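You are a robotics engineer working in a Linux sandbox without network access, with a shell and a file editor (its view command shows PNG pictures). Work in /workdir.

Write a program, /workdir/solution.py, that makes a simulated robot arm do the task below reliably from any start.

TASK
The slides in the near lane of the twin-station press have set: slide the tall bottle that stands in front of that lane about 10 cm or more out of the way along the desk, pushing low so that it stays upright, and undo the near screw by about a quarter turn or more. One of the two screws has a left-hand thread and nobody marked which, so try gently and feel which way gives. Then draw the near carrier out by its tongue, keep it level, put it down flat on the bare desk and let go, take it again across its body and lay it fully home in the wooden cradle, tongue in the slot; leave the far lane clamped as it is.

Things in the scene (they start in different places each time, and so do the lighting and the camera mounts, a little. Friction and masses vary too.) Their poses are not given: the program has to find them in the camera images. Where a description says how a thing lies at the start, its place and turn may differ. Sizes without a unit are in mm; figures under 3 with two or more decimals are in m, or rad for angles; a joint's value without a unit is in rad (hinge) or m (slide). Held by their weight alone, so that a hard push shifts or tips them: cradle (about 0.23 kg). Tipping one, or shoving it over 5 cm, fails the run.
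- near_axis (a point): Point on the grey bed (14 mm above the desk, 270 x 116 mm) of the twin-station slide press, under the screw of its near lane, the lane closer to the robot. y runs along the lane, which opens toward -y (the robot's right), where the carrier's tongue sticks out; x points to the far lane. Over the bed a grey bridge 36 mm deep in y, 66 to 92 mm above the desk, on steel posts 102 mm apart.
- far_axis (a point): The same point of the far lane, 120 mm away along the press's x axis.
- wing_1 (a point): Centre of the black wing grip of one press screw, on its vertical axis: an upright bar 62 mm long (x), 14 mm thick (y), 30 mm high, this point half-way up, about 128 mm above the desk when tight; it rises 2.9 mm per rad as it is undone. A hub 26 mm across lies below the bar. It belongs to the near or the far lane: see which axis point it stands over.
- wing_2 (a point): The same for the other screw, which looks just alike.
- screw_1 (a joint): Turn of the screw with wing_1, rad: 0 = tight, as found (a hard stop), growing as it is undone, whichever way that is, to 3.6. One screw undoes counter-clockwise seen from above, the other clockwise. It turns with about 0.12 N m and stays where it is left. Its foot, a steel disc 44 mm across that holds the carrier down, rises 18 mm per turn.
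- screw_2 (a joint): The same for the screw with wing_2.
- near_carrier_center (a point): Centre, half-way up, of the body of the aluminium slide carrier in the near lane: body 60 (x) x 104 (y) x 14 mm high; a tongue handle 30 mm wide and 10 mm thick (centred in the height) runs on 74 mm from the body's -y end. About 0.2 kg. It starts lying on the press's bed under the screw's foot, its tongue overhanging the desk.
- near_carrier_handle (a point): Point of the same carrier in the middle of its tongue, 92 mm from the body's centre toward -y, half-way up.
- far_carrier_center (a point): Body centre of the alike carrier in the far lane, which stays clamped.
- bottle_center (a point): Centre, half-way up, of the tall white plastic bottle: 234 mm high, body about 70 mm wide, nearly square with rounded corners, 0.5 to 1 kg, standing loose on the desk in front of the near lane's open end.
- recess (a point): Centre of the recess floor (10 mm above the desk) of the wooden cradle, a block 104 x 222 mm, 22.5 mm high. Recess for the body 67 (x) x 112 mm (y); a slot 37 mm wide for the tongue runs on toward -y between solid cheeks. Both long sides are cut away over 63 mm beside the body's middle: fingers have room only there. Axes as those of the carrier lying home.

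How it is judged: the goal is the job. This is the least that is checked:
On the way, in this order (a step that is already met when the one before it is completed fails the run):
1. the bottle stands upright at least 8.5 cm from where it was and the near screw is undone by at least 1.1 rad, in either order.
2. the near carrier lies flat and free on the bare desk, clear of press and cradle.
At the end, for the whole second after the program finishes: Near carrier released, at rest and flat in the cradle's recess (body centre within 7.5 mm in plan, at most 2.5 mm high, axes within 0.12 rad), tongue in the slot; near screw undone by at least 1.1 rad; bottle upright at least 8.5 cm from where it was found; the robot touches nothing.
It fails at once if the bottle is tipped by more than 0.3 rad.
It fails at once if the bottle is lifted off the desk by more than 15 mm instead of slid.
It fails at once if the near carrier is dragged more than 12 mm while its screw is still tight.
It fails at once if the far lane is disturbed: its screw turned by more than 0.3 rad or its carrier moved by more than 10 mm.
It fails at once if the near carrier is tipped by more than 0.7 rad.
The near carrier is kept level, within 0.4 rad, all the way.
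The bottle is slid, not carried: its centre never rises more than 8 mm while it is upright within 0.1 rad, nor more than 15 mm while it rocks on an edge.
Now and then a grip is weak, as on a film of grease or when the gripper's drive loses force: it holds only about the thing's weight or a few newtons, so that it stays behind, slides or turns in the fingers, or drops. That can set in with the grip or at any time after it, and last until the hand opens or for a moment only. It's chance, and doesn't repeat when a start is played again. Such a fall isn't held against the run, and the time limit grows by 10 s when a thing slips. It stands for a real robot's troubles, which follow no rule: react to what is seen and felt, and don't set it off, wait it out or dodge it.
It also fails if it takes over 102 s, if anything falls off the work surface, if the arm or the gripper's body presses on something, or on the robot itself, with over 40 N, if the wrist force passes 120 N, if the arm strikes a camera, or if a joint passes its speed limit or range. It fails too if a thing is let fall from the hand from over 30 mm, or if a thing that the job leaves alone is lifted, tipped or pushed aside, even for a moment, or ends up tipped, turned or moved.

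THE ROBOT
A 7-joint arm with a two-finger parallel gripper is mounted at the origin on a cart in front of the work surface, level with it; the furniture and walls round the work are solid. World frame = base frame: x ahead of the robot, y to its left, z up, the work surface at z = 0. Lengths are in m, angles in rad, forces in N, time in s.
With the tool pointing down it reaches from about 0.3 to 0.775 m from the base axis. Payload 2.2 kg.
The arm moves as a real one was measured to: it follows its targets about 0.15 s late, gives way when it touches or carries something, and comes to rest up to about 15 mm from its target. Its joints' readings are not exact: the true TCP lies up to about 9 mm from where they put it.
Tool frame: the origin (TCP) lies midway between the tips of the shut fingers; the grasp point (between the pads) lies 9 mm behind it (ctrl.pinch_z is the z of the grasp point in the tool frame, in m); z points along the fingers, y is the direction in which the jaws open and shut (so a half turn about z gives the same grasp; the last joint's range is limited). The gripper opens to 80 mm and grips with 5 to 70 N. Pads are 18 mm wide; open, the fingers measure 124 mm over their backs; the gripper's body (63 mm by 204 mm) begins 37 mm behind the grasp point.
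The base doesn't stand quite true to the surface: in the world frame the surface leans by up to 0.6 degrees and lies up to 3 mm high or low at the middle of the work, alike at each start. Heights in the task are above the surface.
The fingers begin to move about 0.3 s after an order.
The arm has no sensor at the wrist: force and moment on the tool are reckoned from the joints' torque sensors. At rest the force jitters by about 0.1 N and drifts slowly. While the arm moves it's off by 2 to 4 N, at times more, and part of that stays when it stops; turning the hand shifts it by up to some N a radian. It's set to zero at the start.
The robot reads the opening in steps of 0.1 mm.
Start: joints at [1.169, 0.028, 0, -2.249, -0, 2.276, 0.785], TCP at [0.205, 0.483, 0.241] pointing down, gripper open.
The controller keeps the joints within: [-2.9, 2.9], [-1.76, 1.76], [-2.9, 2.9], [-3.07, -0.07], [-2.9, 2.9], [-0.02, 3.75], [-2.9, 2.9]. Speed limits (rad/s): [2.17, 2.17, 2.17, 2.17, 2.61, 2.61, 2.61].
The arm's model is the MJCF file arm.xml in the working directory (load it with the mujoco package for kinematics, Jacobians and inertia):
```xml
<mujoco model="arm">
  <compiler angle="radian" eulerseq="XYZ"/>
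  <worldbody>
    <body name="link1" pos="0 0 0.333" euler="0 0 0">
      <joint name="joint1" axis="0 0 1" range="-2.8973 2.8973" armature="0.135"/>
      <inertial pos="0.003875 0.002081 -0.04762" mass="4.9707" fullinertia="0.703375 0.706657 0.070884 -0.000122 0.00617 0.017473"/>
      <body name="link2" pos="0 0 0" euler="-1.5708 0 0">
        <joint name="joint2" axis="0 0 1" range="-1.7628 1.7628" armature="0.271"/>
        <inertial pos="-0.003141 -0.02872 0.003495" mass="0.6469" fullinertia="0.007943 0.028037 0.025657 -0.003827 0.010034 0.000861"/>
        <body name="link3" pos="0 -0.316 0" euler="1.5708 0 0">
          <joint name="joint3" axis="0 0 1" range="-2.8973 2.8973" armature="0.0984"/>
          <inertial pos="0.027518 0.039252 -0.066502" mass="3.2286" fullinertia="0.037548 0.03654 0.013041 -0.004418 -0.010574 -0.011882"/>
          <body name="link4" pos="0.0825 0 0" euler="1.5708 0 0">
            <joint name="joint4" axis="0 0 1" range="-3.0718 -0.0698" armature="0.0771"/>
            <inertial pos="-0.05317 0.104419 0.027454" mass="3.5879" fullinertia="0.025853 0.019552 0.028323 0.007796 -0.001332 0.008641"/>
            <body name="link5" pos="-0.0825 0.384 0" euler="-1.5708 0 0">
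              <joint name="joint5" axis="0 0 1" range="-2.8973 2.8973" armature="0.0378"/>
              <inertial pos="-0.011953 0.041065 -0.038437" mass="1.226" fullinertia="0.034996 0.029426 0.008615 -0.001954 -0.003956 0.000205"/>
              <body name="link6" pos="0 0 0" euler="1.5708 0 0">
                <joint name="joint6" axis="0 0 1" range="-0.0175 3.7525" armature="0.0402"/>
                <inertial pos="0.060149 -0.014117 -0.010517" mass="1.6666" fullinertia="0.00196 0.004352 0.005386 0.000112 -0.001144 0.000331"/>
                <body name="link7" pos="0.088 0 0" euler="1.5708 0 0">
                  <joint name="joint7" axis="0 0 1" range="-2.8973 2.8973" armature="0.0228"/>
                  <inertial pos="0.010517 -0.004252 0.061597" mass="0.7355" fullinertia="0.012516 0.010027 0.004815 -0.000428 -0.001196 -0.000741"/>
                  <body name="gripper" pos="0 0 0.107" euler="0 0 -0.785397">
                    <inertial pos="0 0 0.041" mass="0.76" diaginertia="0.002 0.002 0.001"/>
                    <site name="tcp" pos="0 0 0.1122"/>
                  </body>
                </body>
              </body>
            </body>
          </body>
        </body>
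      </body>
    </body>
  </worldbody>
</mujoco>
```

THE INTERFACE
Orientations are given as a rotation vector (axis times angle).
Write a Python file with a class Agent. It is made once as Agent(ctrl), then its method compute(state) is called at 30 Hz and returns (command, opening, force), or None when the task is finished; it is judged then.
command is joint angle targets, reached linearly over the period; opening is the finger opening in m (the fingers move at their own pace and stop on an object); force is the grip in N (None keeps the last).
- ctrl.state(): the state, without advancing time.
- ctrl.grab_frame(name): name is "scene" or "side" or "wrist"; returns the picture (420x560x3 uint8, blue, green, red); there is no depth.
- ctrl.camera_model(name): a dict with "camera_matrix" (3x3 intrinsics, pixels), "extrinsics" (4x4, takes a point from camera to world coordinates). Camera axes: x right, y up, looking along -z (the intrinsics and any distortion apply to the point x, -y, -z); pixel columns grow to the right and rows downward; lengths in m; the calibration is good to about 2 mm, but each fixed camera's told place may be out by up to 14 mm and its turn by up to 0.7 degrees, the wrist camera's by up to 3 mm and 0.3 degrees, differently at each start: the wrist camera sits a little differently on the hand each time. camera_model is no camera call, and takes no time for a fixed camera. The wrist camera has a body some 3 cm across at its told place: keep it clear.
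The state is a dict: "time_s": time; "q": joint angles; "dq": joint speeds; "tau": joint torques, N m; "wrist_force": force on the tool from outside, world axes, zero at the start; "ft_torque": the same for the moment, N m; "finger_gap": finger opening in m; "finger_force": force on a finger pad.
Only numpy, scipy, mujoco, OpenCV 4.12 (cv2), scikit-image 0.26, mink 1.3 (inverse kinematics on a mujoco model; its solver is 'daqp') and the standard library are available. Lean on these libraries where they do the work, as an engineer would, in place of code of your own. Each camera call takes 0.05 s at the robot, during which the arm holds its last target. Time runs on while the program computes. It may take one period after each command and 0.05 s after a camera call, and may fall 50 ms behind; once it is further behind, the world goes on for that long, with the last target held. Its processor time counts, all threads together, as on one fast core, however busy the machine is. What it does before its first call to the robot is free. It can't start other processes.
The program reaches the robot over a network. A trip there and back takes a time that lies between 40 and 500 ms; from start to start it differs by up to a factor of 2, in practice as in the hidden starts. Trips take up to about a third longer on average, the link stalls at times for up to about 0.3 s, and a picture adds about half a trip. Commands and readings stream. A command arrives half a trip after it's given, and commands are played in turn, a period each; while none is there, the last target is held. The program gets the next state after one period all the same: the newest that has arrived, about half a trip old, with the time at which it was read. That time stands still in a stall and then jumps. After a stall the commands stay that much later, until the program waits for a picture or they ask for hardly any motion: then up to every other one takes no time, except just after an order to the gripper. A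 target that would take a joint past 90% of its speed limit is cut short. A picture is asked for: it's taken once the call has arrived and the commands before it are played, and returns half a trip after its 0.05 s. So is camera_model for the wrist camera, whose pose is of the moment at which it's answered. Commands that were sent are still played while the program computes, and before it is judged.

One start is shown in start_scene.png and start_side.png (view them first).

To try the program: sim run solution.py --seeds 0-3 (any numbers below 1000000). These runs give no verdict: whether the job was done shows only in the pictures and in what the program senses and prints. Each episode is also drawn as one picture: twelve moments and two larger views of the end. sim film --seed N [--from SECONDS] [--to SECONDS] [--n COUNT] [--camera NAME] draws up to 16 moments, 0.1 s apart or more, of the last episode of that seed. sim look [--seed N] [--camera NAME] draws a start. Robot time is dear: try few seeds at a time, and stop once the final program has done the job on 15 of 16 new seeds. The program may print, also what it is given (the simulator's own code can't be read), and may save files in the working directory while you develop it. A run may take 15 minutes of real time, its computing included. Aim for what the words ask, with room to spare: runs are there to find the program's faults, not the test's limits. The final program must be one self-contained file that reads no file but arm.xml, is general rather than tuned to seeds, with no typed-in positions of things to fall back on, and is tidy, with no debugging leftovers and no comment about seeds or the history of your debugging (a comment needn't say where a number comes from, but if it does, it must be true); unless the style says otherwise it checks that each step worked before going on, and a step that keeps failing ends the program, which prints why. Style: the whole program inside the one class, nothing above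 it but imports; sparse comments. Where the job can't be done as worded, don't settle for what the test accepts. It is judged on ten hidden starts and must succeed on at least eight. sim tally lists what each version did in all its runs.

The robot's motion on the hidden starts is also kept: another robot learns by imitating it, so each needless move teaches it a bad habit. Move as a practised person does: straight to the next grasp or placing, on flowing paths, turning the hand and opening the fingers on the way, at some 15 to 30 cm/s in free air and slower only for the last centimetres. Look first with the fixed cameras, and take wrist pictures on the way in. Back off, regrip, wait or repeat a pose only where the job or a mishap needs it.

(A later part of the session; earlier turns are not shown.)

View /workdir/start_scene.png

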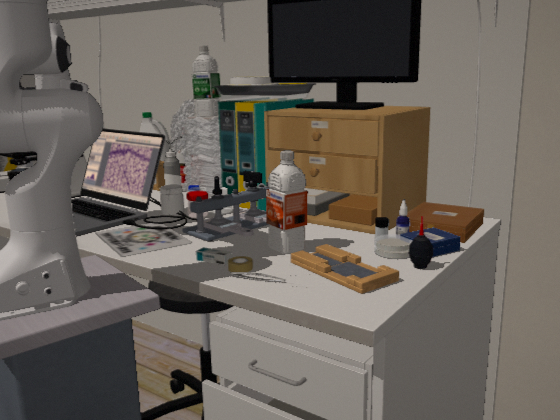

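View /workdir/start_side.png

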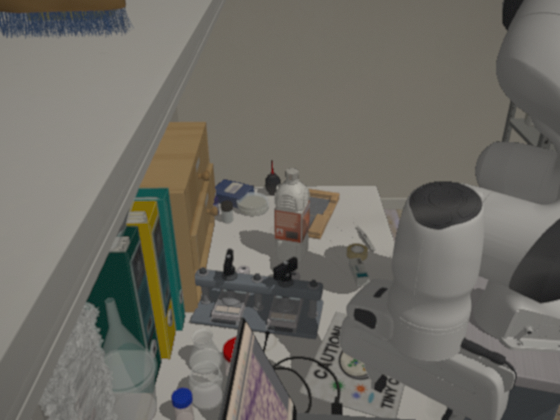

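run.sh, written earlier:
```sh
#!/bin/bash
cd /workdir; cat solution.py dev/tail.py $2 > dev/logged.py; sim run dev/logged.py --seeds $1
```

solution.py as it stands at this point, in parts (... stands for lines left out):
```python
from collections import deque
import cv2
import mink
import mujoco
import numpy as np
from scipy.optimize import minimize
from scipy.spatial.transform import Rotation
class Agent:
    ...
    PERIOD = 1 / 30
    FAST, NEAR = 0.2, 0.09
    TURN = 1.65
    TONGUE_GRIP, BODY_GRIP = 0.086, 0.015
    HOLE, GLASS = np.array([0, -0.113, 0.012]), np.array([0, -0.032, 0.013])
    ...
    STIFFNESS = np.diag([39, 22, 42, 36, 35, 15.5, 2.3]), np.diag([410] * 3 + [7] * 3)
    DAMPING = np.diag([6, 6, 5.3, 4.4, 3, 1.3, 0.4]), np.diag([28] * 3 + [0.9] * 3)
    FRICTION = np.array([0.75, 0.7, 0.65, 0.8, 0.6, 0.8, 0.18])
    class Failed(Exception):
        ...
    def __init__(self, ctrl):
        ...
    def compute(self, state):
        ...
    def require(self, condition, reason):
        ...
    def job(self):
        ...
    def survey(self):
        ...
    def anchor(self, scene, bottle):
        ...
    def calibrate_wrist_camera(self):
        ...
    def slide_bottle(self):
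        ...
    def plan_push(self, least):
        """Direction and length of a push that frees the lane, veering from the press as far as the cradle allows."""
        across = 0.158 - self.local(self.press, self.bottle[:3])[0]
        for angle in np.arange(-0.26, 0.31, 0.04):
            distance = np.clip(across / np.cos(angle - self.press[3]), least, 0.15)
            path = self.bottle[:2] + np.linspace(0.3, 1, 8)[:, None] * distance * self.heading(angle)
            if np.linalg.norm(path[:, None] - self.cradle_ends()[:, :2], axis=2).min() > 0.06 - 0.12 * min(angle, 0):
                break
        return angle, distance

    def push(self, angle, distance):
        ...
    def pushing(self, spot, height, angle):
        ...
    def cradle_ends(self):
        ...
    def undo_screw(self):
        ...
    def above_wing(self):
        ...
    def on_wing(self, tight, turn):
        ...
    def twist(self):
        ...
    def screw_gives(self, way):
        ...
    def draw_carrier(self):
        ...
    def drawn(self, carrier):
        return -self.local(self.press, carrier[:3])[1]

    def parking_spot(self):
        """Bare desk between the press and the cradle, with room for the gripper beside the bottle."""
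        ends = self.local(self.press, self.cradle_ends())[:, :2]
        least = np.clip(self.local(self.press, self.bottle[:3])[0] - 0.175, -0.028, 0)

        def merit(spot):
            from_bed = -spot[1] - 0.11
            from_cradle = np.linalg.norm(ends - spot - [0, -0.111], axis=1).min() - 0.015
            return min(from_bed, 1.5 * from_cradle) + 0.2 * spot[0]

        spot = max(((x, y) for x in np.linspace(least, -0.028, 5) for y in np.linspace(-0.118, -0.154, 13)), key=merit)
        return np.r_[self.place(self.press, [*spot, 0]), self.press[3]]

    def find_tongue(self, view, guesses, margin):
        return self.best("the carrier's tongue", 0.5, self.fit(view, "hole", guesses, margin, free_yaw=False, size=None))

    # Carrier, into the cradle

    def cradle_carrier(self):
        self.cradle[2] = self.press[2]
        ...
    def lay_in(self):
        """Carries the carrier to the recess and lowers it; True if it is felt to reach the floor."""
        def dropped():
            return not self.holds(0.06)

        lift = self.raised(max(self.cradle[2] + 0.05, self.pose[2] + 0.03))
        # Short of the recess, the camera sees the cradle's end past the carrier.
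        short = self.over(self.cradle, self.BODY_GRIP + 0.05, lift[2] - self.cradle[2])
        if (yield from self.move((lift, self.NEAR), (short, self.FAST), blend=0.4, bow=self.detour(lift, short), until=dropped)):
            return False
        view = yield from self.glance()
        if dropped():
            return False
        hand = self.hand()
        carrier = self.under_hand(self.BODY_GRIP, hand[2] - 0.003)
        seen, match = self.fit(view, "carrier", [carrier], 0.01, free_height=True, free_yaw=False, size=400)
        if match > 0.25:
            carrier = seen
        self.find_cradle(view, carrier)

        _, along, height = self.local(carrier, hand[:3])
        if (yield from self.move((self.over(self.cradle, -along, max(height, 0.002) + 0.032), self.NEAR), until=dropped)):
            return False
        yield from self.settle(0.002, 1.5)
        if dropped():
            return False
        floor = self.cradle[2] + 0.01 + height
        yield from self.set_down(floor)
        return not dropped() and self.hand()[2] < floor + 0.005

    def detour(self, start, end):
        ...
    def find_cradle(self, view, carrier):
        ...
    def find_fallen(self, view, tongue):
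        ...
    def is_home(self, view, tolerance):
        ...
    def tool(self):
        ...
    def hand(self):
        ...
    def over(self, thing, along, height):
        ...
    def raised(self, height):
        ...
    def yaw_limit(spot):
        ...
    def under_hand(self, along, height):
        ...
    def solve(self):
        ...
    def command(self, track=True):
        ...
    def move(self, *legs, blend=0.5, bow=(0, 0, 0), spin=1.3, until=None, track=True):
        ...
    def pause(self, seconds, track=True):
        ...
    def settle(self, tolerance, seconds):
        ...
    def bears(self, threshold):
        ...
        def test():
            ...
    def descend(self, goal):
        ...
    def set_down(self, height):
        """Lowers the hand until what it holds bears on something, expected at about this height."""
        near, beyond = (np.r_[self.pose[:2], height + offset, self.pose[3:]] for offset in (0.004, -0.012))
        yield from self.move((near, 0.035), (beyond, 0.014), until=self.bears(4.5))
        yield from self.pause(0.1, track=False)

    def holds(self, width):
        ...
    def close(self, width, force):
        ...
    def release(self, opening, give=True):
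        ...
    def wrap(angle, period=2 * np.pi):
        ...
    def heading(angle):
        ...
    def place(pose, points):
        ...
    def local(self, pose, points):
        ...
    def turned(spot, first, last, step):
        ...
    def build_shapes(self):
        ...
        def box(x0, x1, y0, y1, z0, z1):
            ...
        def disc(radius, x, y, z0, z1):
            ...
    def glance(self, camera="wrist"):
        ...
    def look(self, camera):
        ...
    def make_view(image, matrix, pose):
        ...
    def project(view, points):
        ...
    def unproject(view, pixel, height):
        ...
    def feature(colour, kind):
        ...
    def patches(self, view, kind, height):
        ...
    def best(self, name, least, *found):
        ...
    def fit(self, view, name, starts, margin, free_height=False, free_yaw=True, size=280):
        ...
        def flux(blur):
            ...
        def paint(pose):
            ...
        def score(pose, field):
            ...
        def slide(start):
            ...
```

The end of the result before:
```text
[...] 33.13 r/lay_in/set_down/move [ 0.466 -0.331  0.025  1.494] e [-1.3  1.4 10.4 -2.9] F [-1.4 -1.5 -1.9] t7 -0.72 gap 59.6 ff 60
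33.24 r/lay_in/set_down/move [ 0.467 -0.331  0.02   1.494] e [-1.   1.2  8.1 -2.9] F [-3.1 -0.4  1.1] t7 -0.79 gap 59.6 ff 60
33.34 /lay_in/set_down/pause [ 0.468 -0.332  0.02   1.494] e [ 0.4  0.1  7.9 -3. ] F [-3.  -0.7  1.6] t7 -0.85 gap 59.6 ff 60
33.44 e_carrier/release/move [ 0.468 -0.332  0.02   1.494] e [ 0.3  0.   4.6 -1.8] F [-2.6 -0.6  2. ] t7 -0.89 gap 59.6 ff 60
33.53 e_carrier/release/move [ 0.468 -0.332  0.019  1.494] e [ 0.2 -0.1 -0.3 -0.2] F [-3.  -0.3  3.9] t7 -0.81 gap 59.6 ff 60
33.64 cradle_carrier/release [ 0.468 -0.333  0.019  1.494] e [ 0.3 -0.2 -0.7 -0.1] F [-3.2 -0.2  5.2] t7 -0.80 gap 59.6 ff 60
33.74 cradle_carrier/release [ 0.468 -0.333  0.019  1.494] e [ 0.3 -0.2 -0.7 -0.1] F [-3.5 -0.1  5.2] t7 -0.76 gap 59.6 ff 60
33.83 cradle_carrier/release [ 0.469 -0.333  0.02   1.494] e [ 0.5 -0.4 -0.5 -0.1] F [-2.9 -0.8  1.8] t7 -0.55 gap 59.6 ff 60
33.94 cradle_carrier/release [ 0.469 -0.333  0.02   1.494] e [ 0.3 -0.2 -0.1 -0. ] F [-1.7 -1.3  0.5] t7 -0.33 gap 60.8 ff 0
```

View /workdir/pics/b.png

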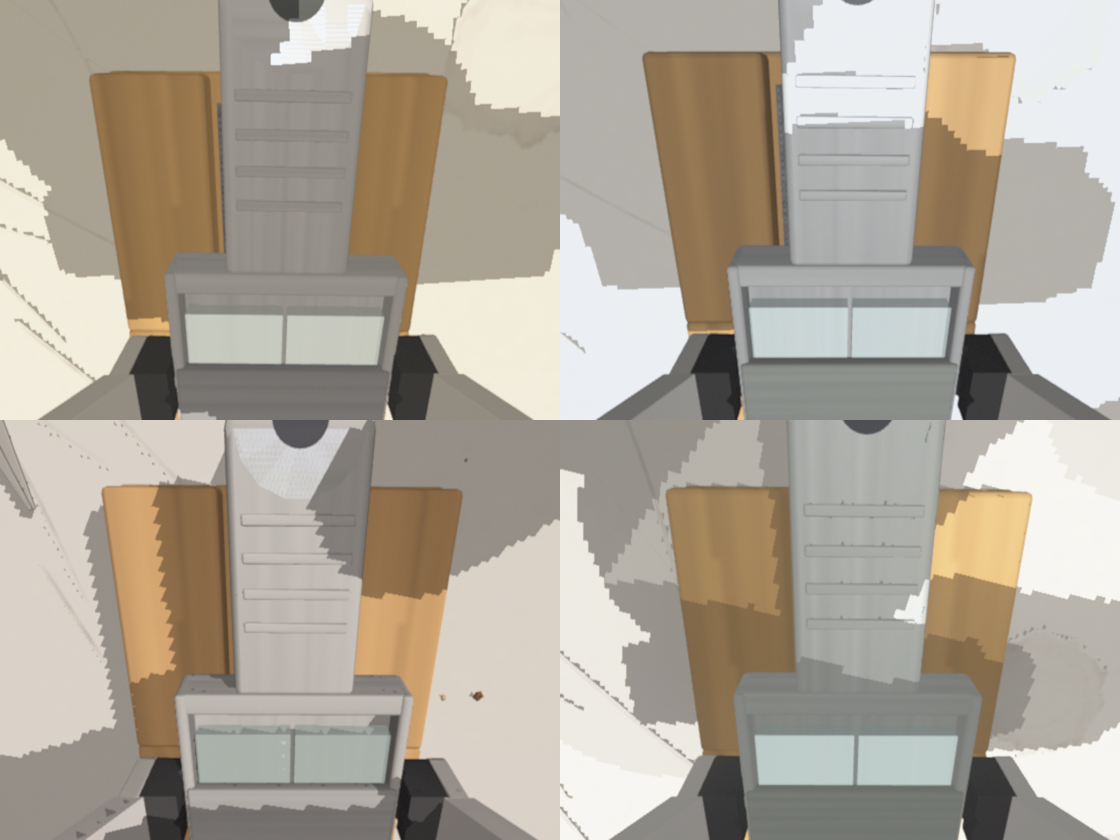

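```bash
cd /workdir; python - <<'E'
s=open('solution.py').read()
def rep(a,b):
    global s
    assert s.count(a)==1,a
    s=s.replace(a,b)
def span(a,b,new):
    global s
    i=s.index(a);j=s.index(b,i);s=s[:i]+new+s[j:]
rep("across = 0.158 - self.local(self.press, self.bottle[:3])[0]","across = self.press[0] + 0.162 - self.bottle[0]")
rep("across / np.cos(angle - self.press[3]), least, 0.15)","across / np.cos(angle), least, 0.165)")
span("        ends = self.local(self.press, self.cradle_ends())","\n    def find_tongue",'''        def merit(spot):
            from_bed = -self.local(self.press, self.place(spot, [(-0.03, 0.052, 0), (0.03, 0.052, 0)]))[:, 1].max() - 0.058
            from_cradle = np.linalg.norm(self.cradle_ends() - self.place(spot, self.HOLE * [1, 1, 0]), axis=1).min() - 0.015
            return min(from_bed, 1.5 * from_cradle) + 0.3 * spot[0]

        aside = np.clip(self.bottle[0] - 0.168 - self.press[0], -0.022, 0)
        offsets = [(x, y, 0) for x in np.linspace(aside, -0.022, 4) for y in np.linspace(-0.12, -0.153, 12)]
        return max((np.r_[self.press[:3] + offset, 0] for offset in offsets), key=merit)
''')
rep('''        _, along, height = self.local(carrier, hand[:3])
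        if (yield from self.move((self.over(self.cradle, -along, max(height, 0.002) + 0.032), self.NEAR), until=dropped)):
''','''        across, along, height = self.local(carrier, hand[:3])
        home = self.over(self.cradle, -along, 0.01 + max(height, 0.004))
        home[:2] += np.clip(across, -0.001, 0.001) * self.heading(self.cradle[3])
        if (yield from self.move((home + [0, 0, 0.021, 0, 0], self.NEAR), until=dropped)):
''')
rep('''        floor = self.cradle[2] + 0.01 + height
        yield from self.set_down(floor)
        return not dropped() and self.hand()[2] < floor + 0.005''','''        yield from self.set_down(home[2])
        return not dropped() and self.hand()[2] < home[2] + 0.005''')
rep('''        near, beyond = (np.r_[self.pose[:2], height + offset, self.pose[3:]] for offset in (0.004, -0.012))
        yield from self.move((near, 0.035), (beyond, 0.014), until''','''        yield from self.move((self.raised(height + 0.004), 0.03), (self.raised(height - 0.011), 0.014), until''')
open('solution.py','w').write(s)
E
cat > dev/inj.tpl <<'E'

Logged=Agent
class Agent(Logged):
    PLAN=__PLAN__
    def compute(s,st):
        r=super().compute(st)
        if r is None: return r
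        if not hasattr(s,'cnt'): s.cnt=[0]*len(s.PLAN);s.over_=[False]*len(s.PLAN)
        name=s.log[-1][5];q,o,f=r
        for i,(key,after,dur,op,force) in enumerate(s.PLAN):
            if s.over_[i]: continue
            if (key in name and o==0) or s.cnt[i]>after: s.cnt[i]+=1
            if s.cnt[i]==after+1: s.say('INJECT',key)
            if s.cnt[i]>after:
                if o>0 or s.cnt[i]>after+dur: s.over_[i]=True
                else: return q,op,force
            break
        return r
E
sed "s/__PLAN__/[('undo_screw\/move',12,999,.03,5),('draw_carrier\/move',10,999,.0315,5),('lay_in\/move',45,12,.063,5)]/" dev/inj.tpl > dev/inj1.py
sed "s/__PLAN__/[('draw_carrier\/close',0,999,.0315,5),('lay_in\/glance',0,14,.063,5)]/" dev/inj.tpl > dev/inj2.py
dev/run.sh 11 dev/inj1.py; dev/run.sh 2 dev/inj2.py; python dev/rep.py 12 | cut -c1-170 | tail -n +10; cp pics/a.png pics/b.png; python dev/rep.py 13 | cut -c1-170| tail -n +10
```

View /workdir/pics/b.png

View /workdir/pics/a.png

```text
seed 11: ran (54.04 s, 0.53 s of it while the program computed)
  peaks (forces smoothed over 0.04 s; joint_speed as a share of its limit): {'wrist_N': 13.47, 'joint_speed': 0.75}
  printed:
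    saved r 12
seed 11 drawn, picture: /workdir/pics/film_26_11.png
1 run
seed 2: ran (50.49 s, 0.68 s of it while the program computed)
  peaks (forces smoothed over 0.04 s; joint_speed as a share of its limit): {'wrist_N': 16.26, 'joint_speed': 0.75}
  printed:
    saved r 13
seed 2 drawn, picture: /workdir/pics/film_27_2.png
1 run
4.4 angle [-0.26, 0.1541]
11.1 fit 4 label [0.6038, -0.1423, 0.0, -0.2449] d [0.0551, -0.0134, 0.0, -0.2449] q 0.77 cpu 0.01
11.3 fit 5 bolts [0.4528, 0.1131, 0.0015, -0.0767] d [0.0065, -0.0042, 0.0015, -0.0118] q 0.73 cpu 0.04
11.3 fit 5 wing [0.4511, 0.1132, 0.0015, 1.1199] d [-0.0017, 0.0001, 0.0, -0.0259] q 0.85 cpu 0.02
13.2 close 0.014 True 0.0138 err [-0.001, 0.0003, -0.0, 0.0061, 0.0]
14.4 gives 1 True -0.1016
14.8 INJECT undo_screw/move
15.7 release [0.453, 0.1132, 0.1251, 2.0427, 0.0] err [0.0002, 0.0001, -0.001, -0.0296, 0.0] 0.03
17.3 fit 6 wing [0.4507, 0.1138, 0.0042, 1.4915] d [-0.0021, 0.0007, 0.0, -0.5513] q 0.71 cpu 0.02
19.4 close 0.014 True 0.0138 err [-0.0006, 0.0001, 0.0004, -0.0003, 0.0]
21.2 release [0.4531, 0.1137, 0.1287, 2.7572, 0.0] err [0.0003, 0.0006, 0.0004, -0.0126, 0.0] 0.0138
25.8 fit 7 hole [0.4514, 0.1098, 0.0155, -0.0767] d [-0.0014, -0.0032, 0.0, 0.0] q 0.72 cpu 0.0
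25.8 spot [-0.0052, -0.1539, 0.0] bottle [0.1701, -0.2431, -0.0015] [0.6038, -0.1423, 0.0, -0.2449] cradle end -0.3592
27.8 close 0.03 True 0.0294 err [0.0001, -0.0003, 0.0003, -0.005, 0.0]
28.1 INJECT draw_carrier/move
30.2 touch - expected 0.0001
30.2 release [0.436, -0.1262, 0.0054, -1.5683, 0.0] err [0.0002, -0.0002, 0.006, 0.0025, 0.0] 0.0315
31.9 fit 8 hole [0.4508, 0.0701, 0.0015, -0.0767] d [-0.0006, -0.0398, 0.0, 0.0] q 0.71 cpu 0.01
31.9 fit 8 hole [0.4508, 0.0607, 0.0143, -0.0767] d [-0.0, -0.0093, 0.0, 0.0] q 0.77 cpu 0.0
33.8 close 0.03 True 0.0294 err [-0.0008, -0.0003, -0.0003, 0.0029, 0.0]
35.5 touch - expected 0.0068
35.5 release [0.4369, -0.1252, 0.0072, -1.5729, 0.0] err [0.0011, 0.0008, 0.0054, -0.0021, 0.0] 0.0294
37.2 fit 9 hole [0.4369, -0.0354, 0.0015, -0.0021] d [-0.0138, -0.0961, 0.0, 0.0747] q 0.95 cpu 0.01
39.0 close 0.06 True 0.0596 err [-0.0009, -0.0002, 0.0001, 0.0001, 0.0]
39.0 detour -0.03
40.5 INJECT lay_in/move
41.5 release [0.4256, -0.2463, 0.0531, 0.6857, 0.0] err [-0.0124, 0.0442, 0.0015, -0.5272, 0.0] 0.0529
44.1 fit 10 hole [0.4262, -0.264, 0.0115, 2.2565] d [0.0123, -0.0082, 0.0, 0.0] q 0.83 cpu 0.01
44.1 fit 10 glass [0.4003, -0.2019, 0.0115, 1.7059] d [-0.0259, 0.0622, 0.0, -0.5505] q 0.77 cpu 0.02
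44.1 carrier [0.4006, -0.2009, 0.0015, 1.6329] rel [-0.028, -0.317, 0.0]
44.1 HOME False [[-0.0819, -0.0828, -0.01], [-0.0015, -0.1743, -0.01]]
46.2 close 0.06 True 0.0598 err [-0.0006, 0.0005, -0.0001, 0.001, 0.0]
46.2 detour -0.0
48.5 fit 11 carrier [0.4597, -0.3496, 0.052, 3.3379] d [-0.0015, 0.0023, 0.0036, 0.0] q 0.48 cpu 0.05
48.5 fit 11 cradle [0.4676, -0.3978, 0.0059, 3.3342] d [-0.0028, 0.0039, 0.0044, 0.0007] q 0.71 cpu 0.05
50.7 touch - expected -0.0013
50.7 release [0.4661, -0.3854, 0.0186, 1.764, 0.0] err [-0.0001, -0.0, 0.0071, 0.0006, 0.0] 0.0598
52.6 fit 12 hole [0.4654, -0.3977, 0.0159, 3.3348] d [-0.0036, 0.0025, 0.0, 0.0] q 0.86 cpu 0.01
52.6 fit 12 cradle [0.4647, -0.3995, 0.0072, 3.3284] d [-0.0028, -0.0017, 0.0012, -0.0058] q 0.67 cpu 0.06
52.6 HOME True [[-0.0003, -0.0017, -0.0012], [-0.0008, -0.0017, -0.0012]]
4.3 angle [-0.02, 0.1435]
11.1 fit 4 label [0.6108, -0.1036, 0.0, -0.1118] d [0.0549, 0.0105, 0.0, -0.1118] q 0.75 cpu 0.01
11.3 fit 5 bolts [0.4552, 0.0993, 0.0019, -0.0622] d [0.004, 0.0021, 0.0019, 0.0183] q 0.75 cpu 0.04
11.3 fit 5 wing [0.4536, 0.0995, 0.0019, 1.0324] d [-0.0016, 0.0002, 0.0, -0.0862] q 0.83 cpu 0.02
13.3 close 0.014 True 0.0138 err [-0.0006, 0.0011, -0.0003, -0.0006, 0.0]
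13.7 gives 1 False -0.3278
14.9 gives -1 True 0.2536
17.0 release [0.4542, 0.101, 0.1283, -0.6081, 0.0] err [-0.001, 0.0017, -0.0004, 0.0095, 0.0] 0.0138
19.6 fit 6 hole [0.4568, 0.0968, 0.0159, -0.0622] d [0.0016, -0.0024, 0.0, 0.0] q 0.74 cpu 0.0
19.6 spot [-0.013, -0.1451, 0.0] bottle [0.1679, -0.1929, -0.0019] [0.6108, -0.1036, 0.0, -0.1118] cradle end -0.2691
20.7 INJECT draw_carrier/close
21.7 close 0.03 True 0.0315 err [-0.0007, -0.0002, -0.0004, -0.0047, 0.0]
24.1 touch - expected 0.0003
24.1 release [0.4328, -0.1308, 0.0053, -1.5676, 0.0] err [-0.0005, -0.0001, 0.0075, 0.0032, 0.0] 0.0314
26.0 fit 7 hole [0.458, 0.1144, 0.0019, -0.0622] d [0.0012, 0.0175, 0.0, 0.0] q 0.51 cpu 0.01
26.0 fit 7 hole [0.4572, 0.1012, 0.0159, -0.0622] d [-0.0008, -0.0132, 0.0, 0.0] q 0.7 cpu 0.0
28.1 close 0.03 True 0.0294 err [-0.0011, -0.0006, -0.0002, 0.0045, 0.0]
30.6 touch - expected 0.0003
30.6 release [0.4327, -0.1297, 0.0055, -1.5733, 0.0] err [-0.0005, 0.001, 0.008, -0.0025, 0.0] 0.0294
32.6 fit 8 hole [0.4319, -0.046, 0.0019, -0.0025] d [-0.0253, -0.1471, 0.0, 0.0598] q 0.94 cpu 0.01
34.4 close 0.06 True 0.0595 err [-0.0008, 0.0, 0.0007, 0.001, 0.0]
34.4 detour -0.04
37.3 INJECT lay_in/glance
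38.0 fit 9 carrier [0.5016, -0.2732, 0.0446, 2.9588] d [-0.001, -0.0012, -0.0058, 0.0] q 0.37 cpu 0.05
38.0 fit 9 cradle [0.4885, -0.3207, 0.0062, 2.9504] d [-0.0022, 0.0014, 0.0043, -0.0067] q 0.71 cpu 0.06
39.3 release [0.4941, -0.3047, 0.0478, 1.3767, 0.0] err [0.0016, 0.0, 0.0018, -0.0029, 0.0] 0.0049
41.2 fit 10 hole [0.4845, -0.2764, 0.0162, 2.9475] d [-0.0067, 0.043, 0.0, 0.0] q 0.9 cpu 0.01
41.2 fit 10 glass [0.5114, -0.2849, 0.0162, 3.169] d [0.0269, -0.0084, 0.0, 0.2215] q 0.65 cpu 0.02
41.2 carrier [0.5123, -0.2797, 0.0287, -3.0935] rel [0.0806, -0.3747, 0.0268]
41.2 fit 10 cradle [0.4862, -0.3214, 0.0062, 2.9483] d [-0.0024, -0.0007, -0.0001, -0.0022] q 0.6 cpu 0.07
41.2 HOME False [[0.0094, -0.0427, 0.0126], [-0.01, -0.0451, 0.0126]]
43.1 close 0.06 True 0.0595 err [-0.0015, 0.0012, -0.0003, 0.0008, 0.0]
43.1 detour -0.0
44.6 fit 11 carrier [0.4975, -0.2751, 0.0564, 2.9475] d [-0.001, -0.0018, -0.0018, 0.0] q 0.5 cpu 0.05
44.6 fit 11 cradle [0.4875, -0.3204, 0.0056, 2.9494] d [0.0014, 0.001, -0.0005, 0.0012] q 0.71 cpu 0.05
47.0 touch - expected 0.0004
47.0 release [0.4912, -0.3038, 0.0209, 1.3769, 0.0] err [-0.0001, 0.0, 0.0102, -0.0017, 0.0] 0.0595
49.0 fit 12 hole [0.4861, -0.3209, 0.0156, 2.9477] d [-0.0022, -0.0023, 0.0, 0.0] q 0.85 cpu 0.01
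49.0 fit 12 cradle [0.4862, -0.3216, 0.007, 2.9482] d [-0.0013, -0.0011, 0.0014, -0.0013] q 0.7 cpu 0.07
49.0 HOME True [[0.0001, -0.0006, -0.0014], [0.0002, -0.0006, -0.0014]]
```

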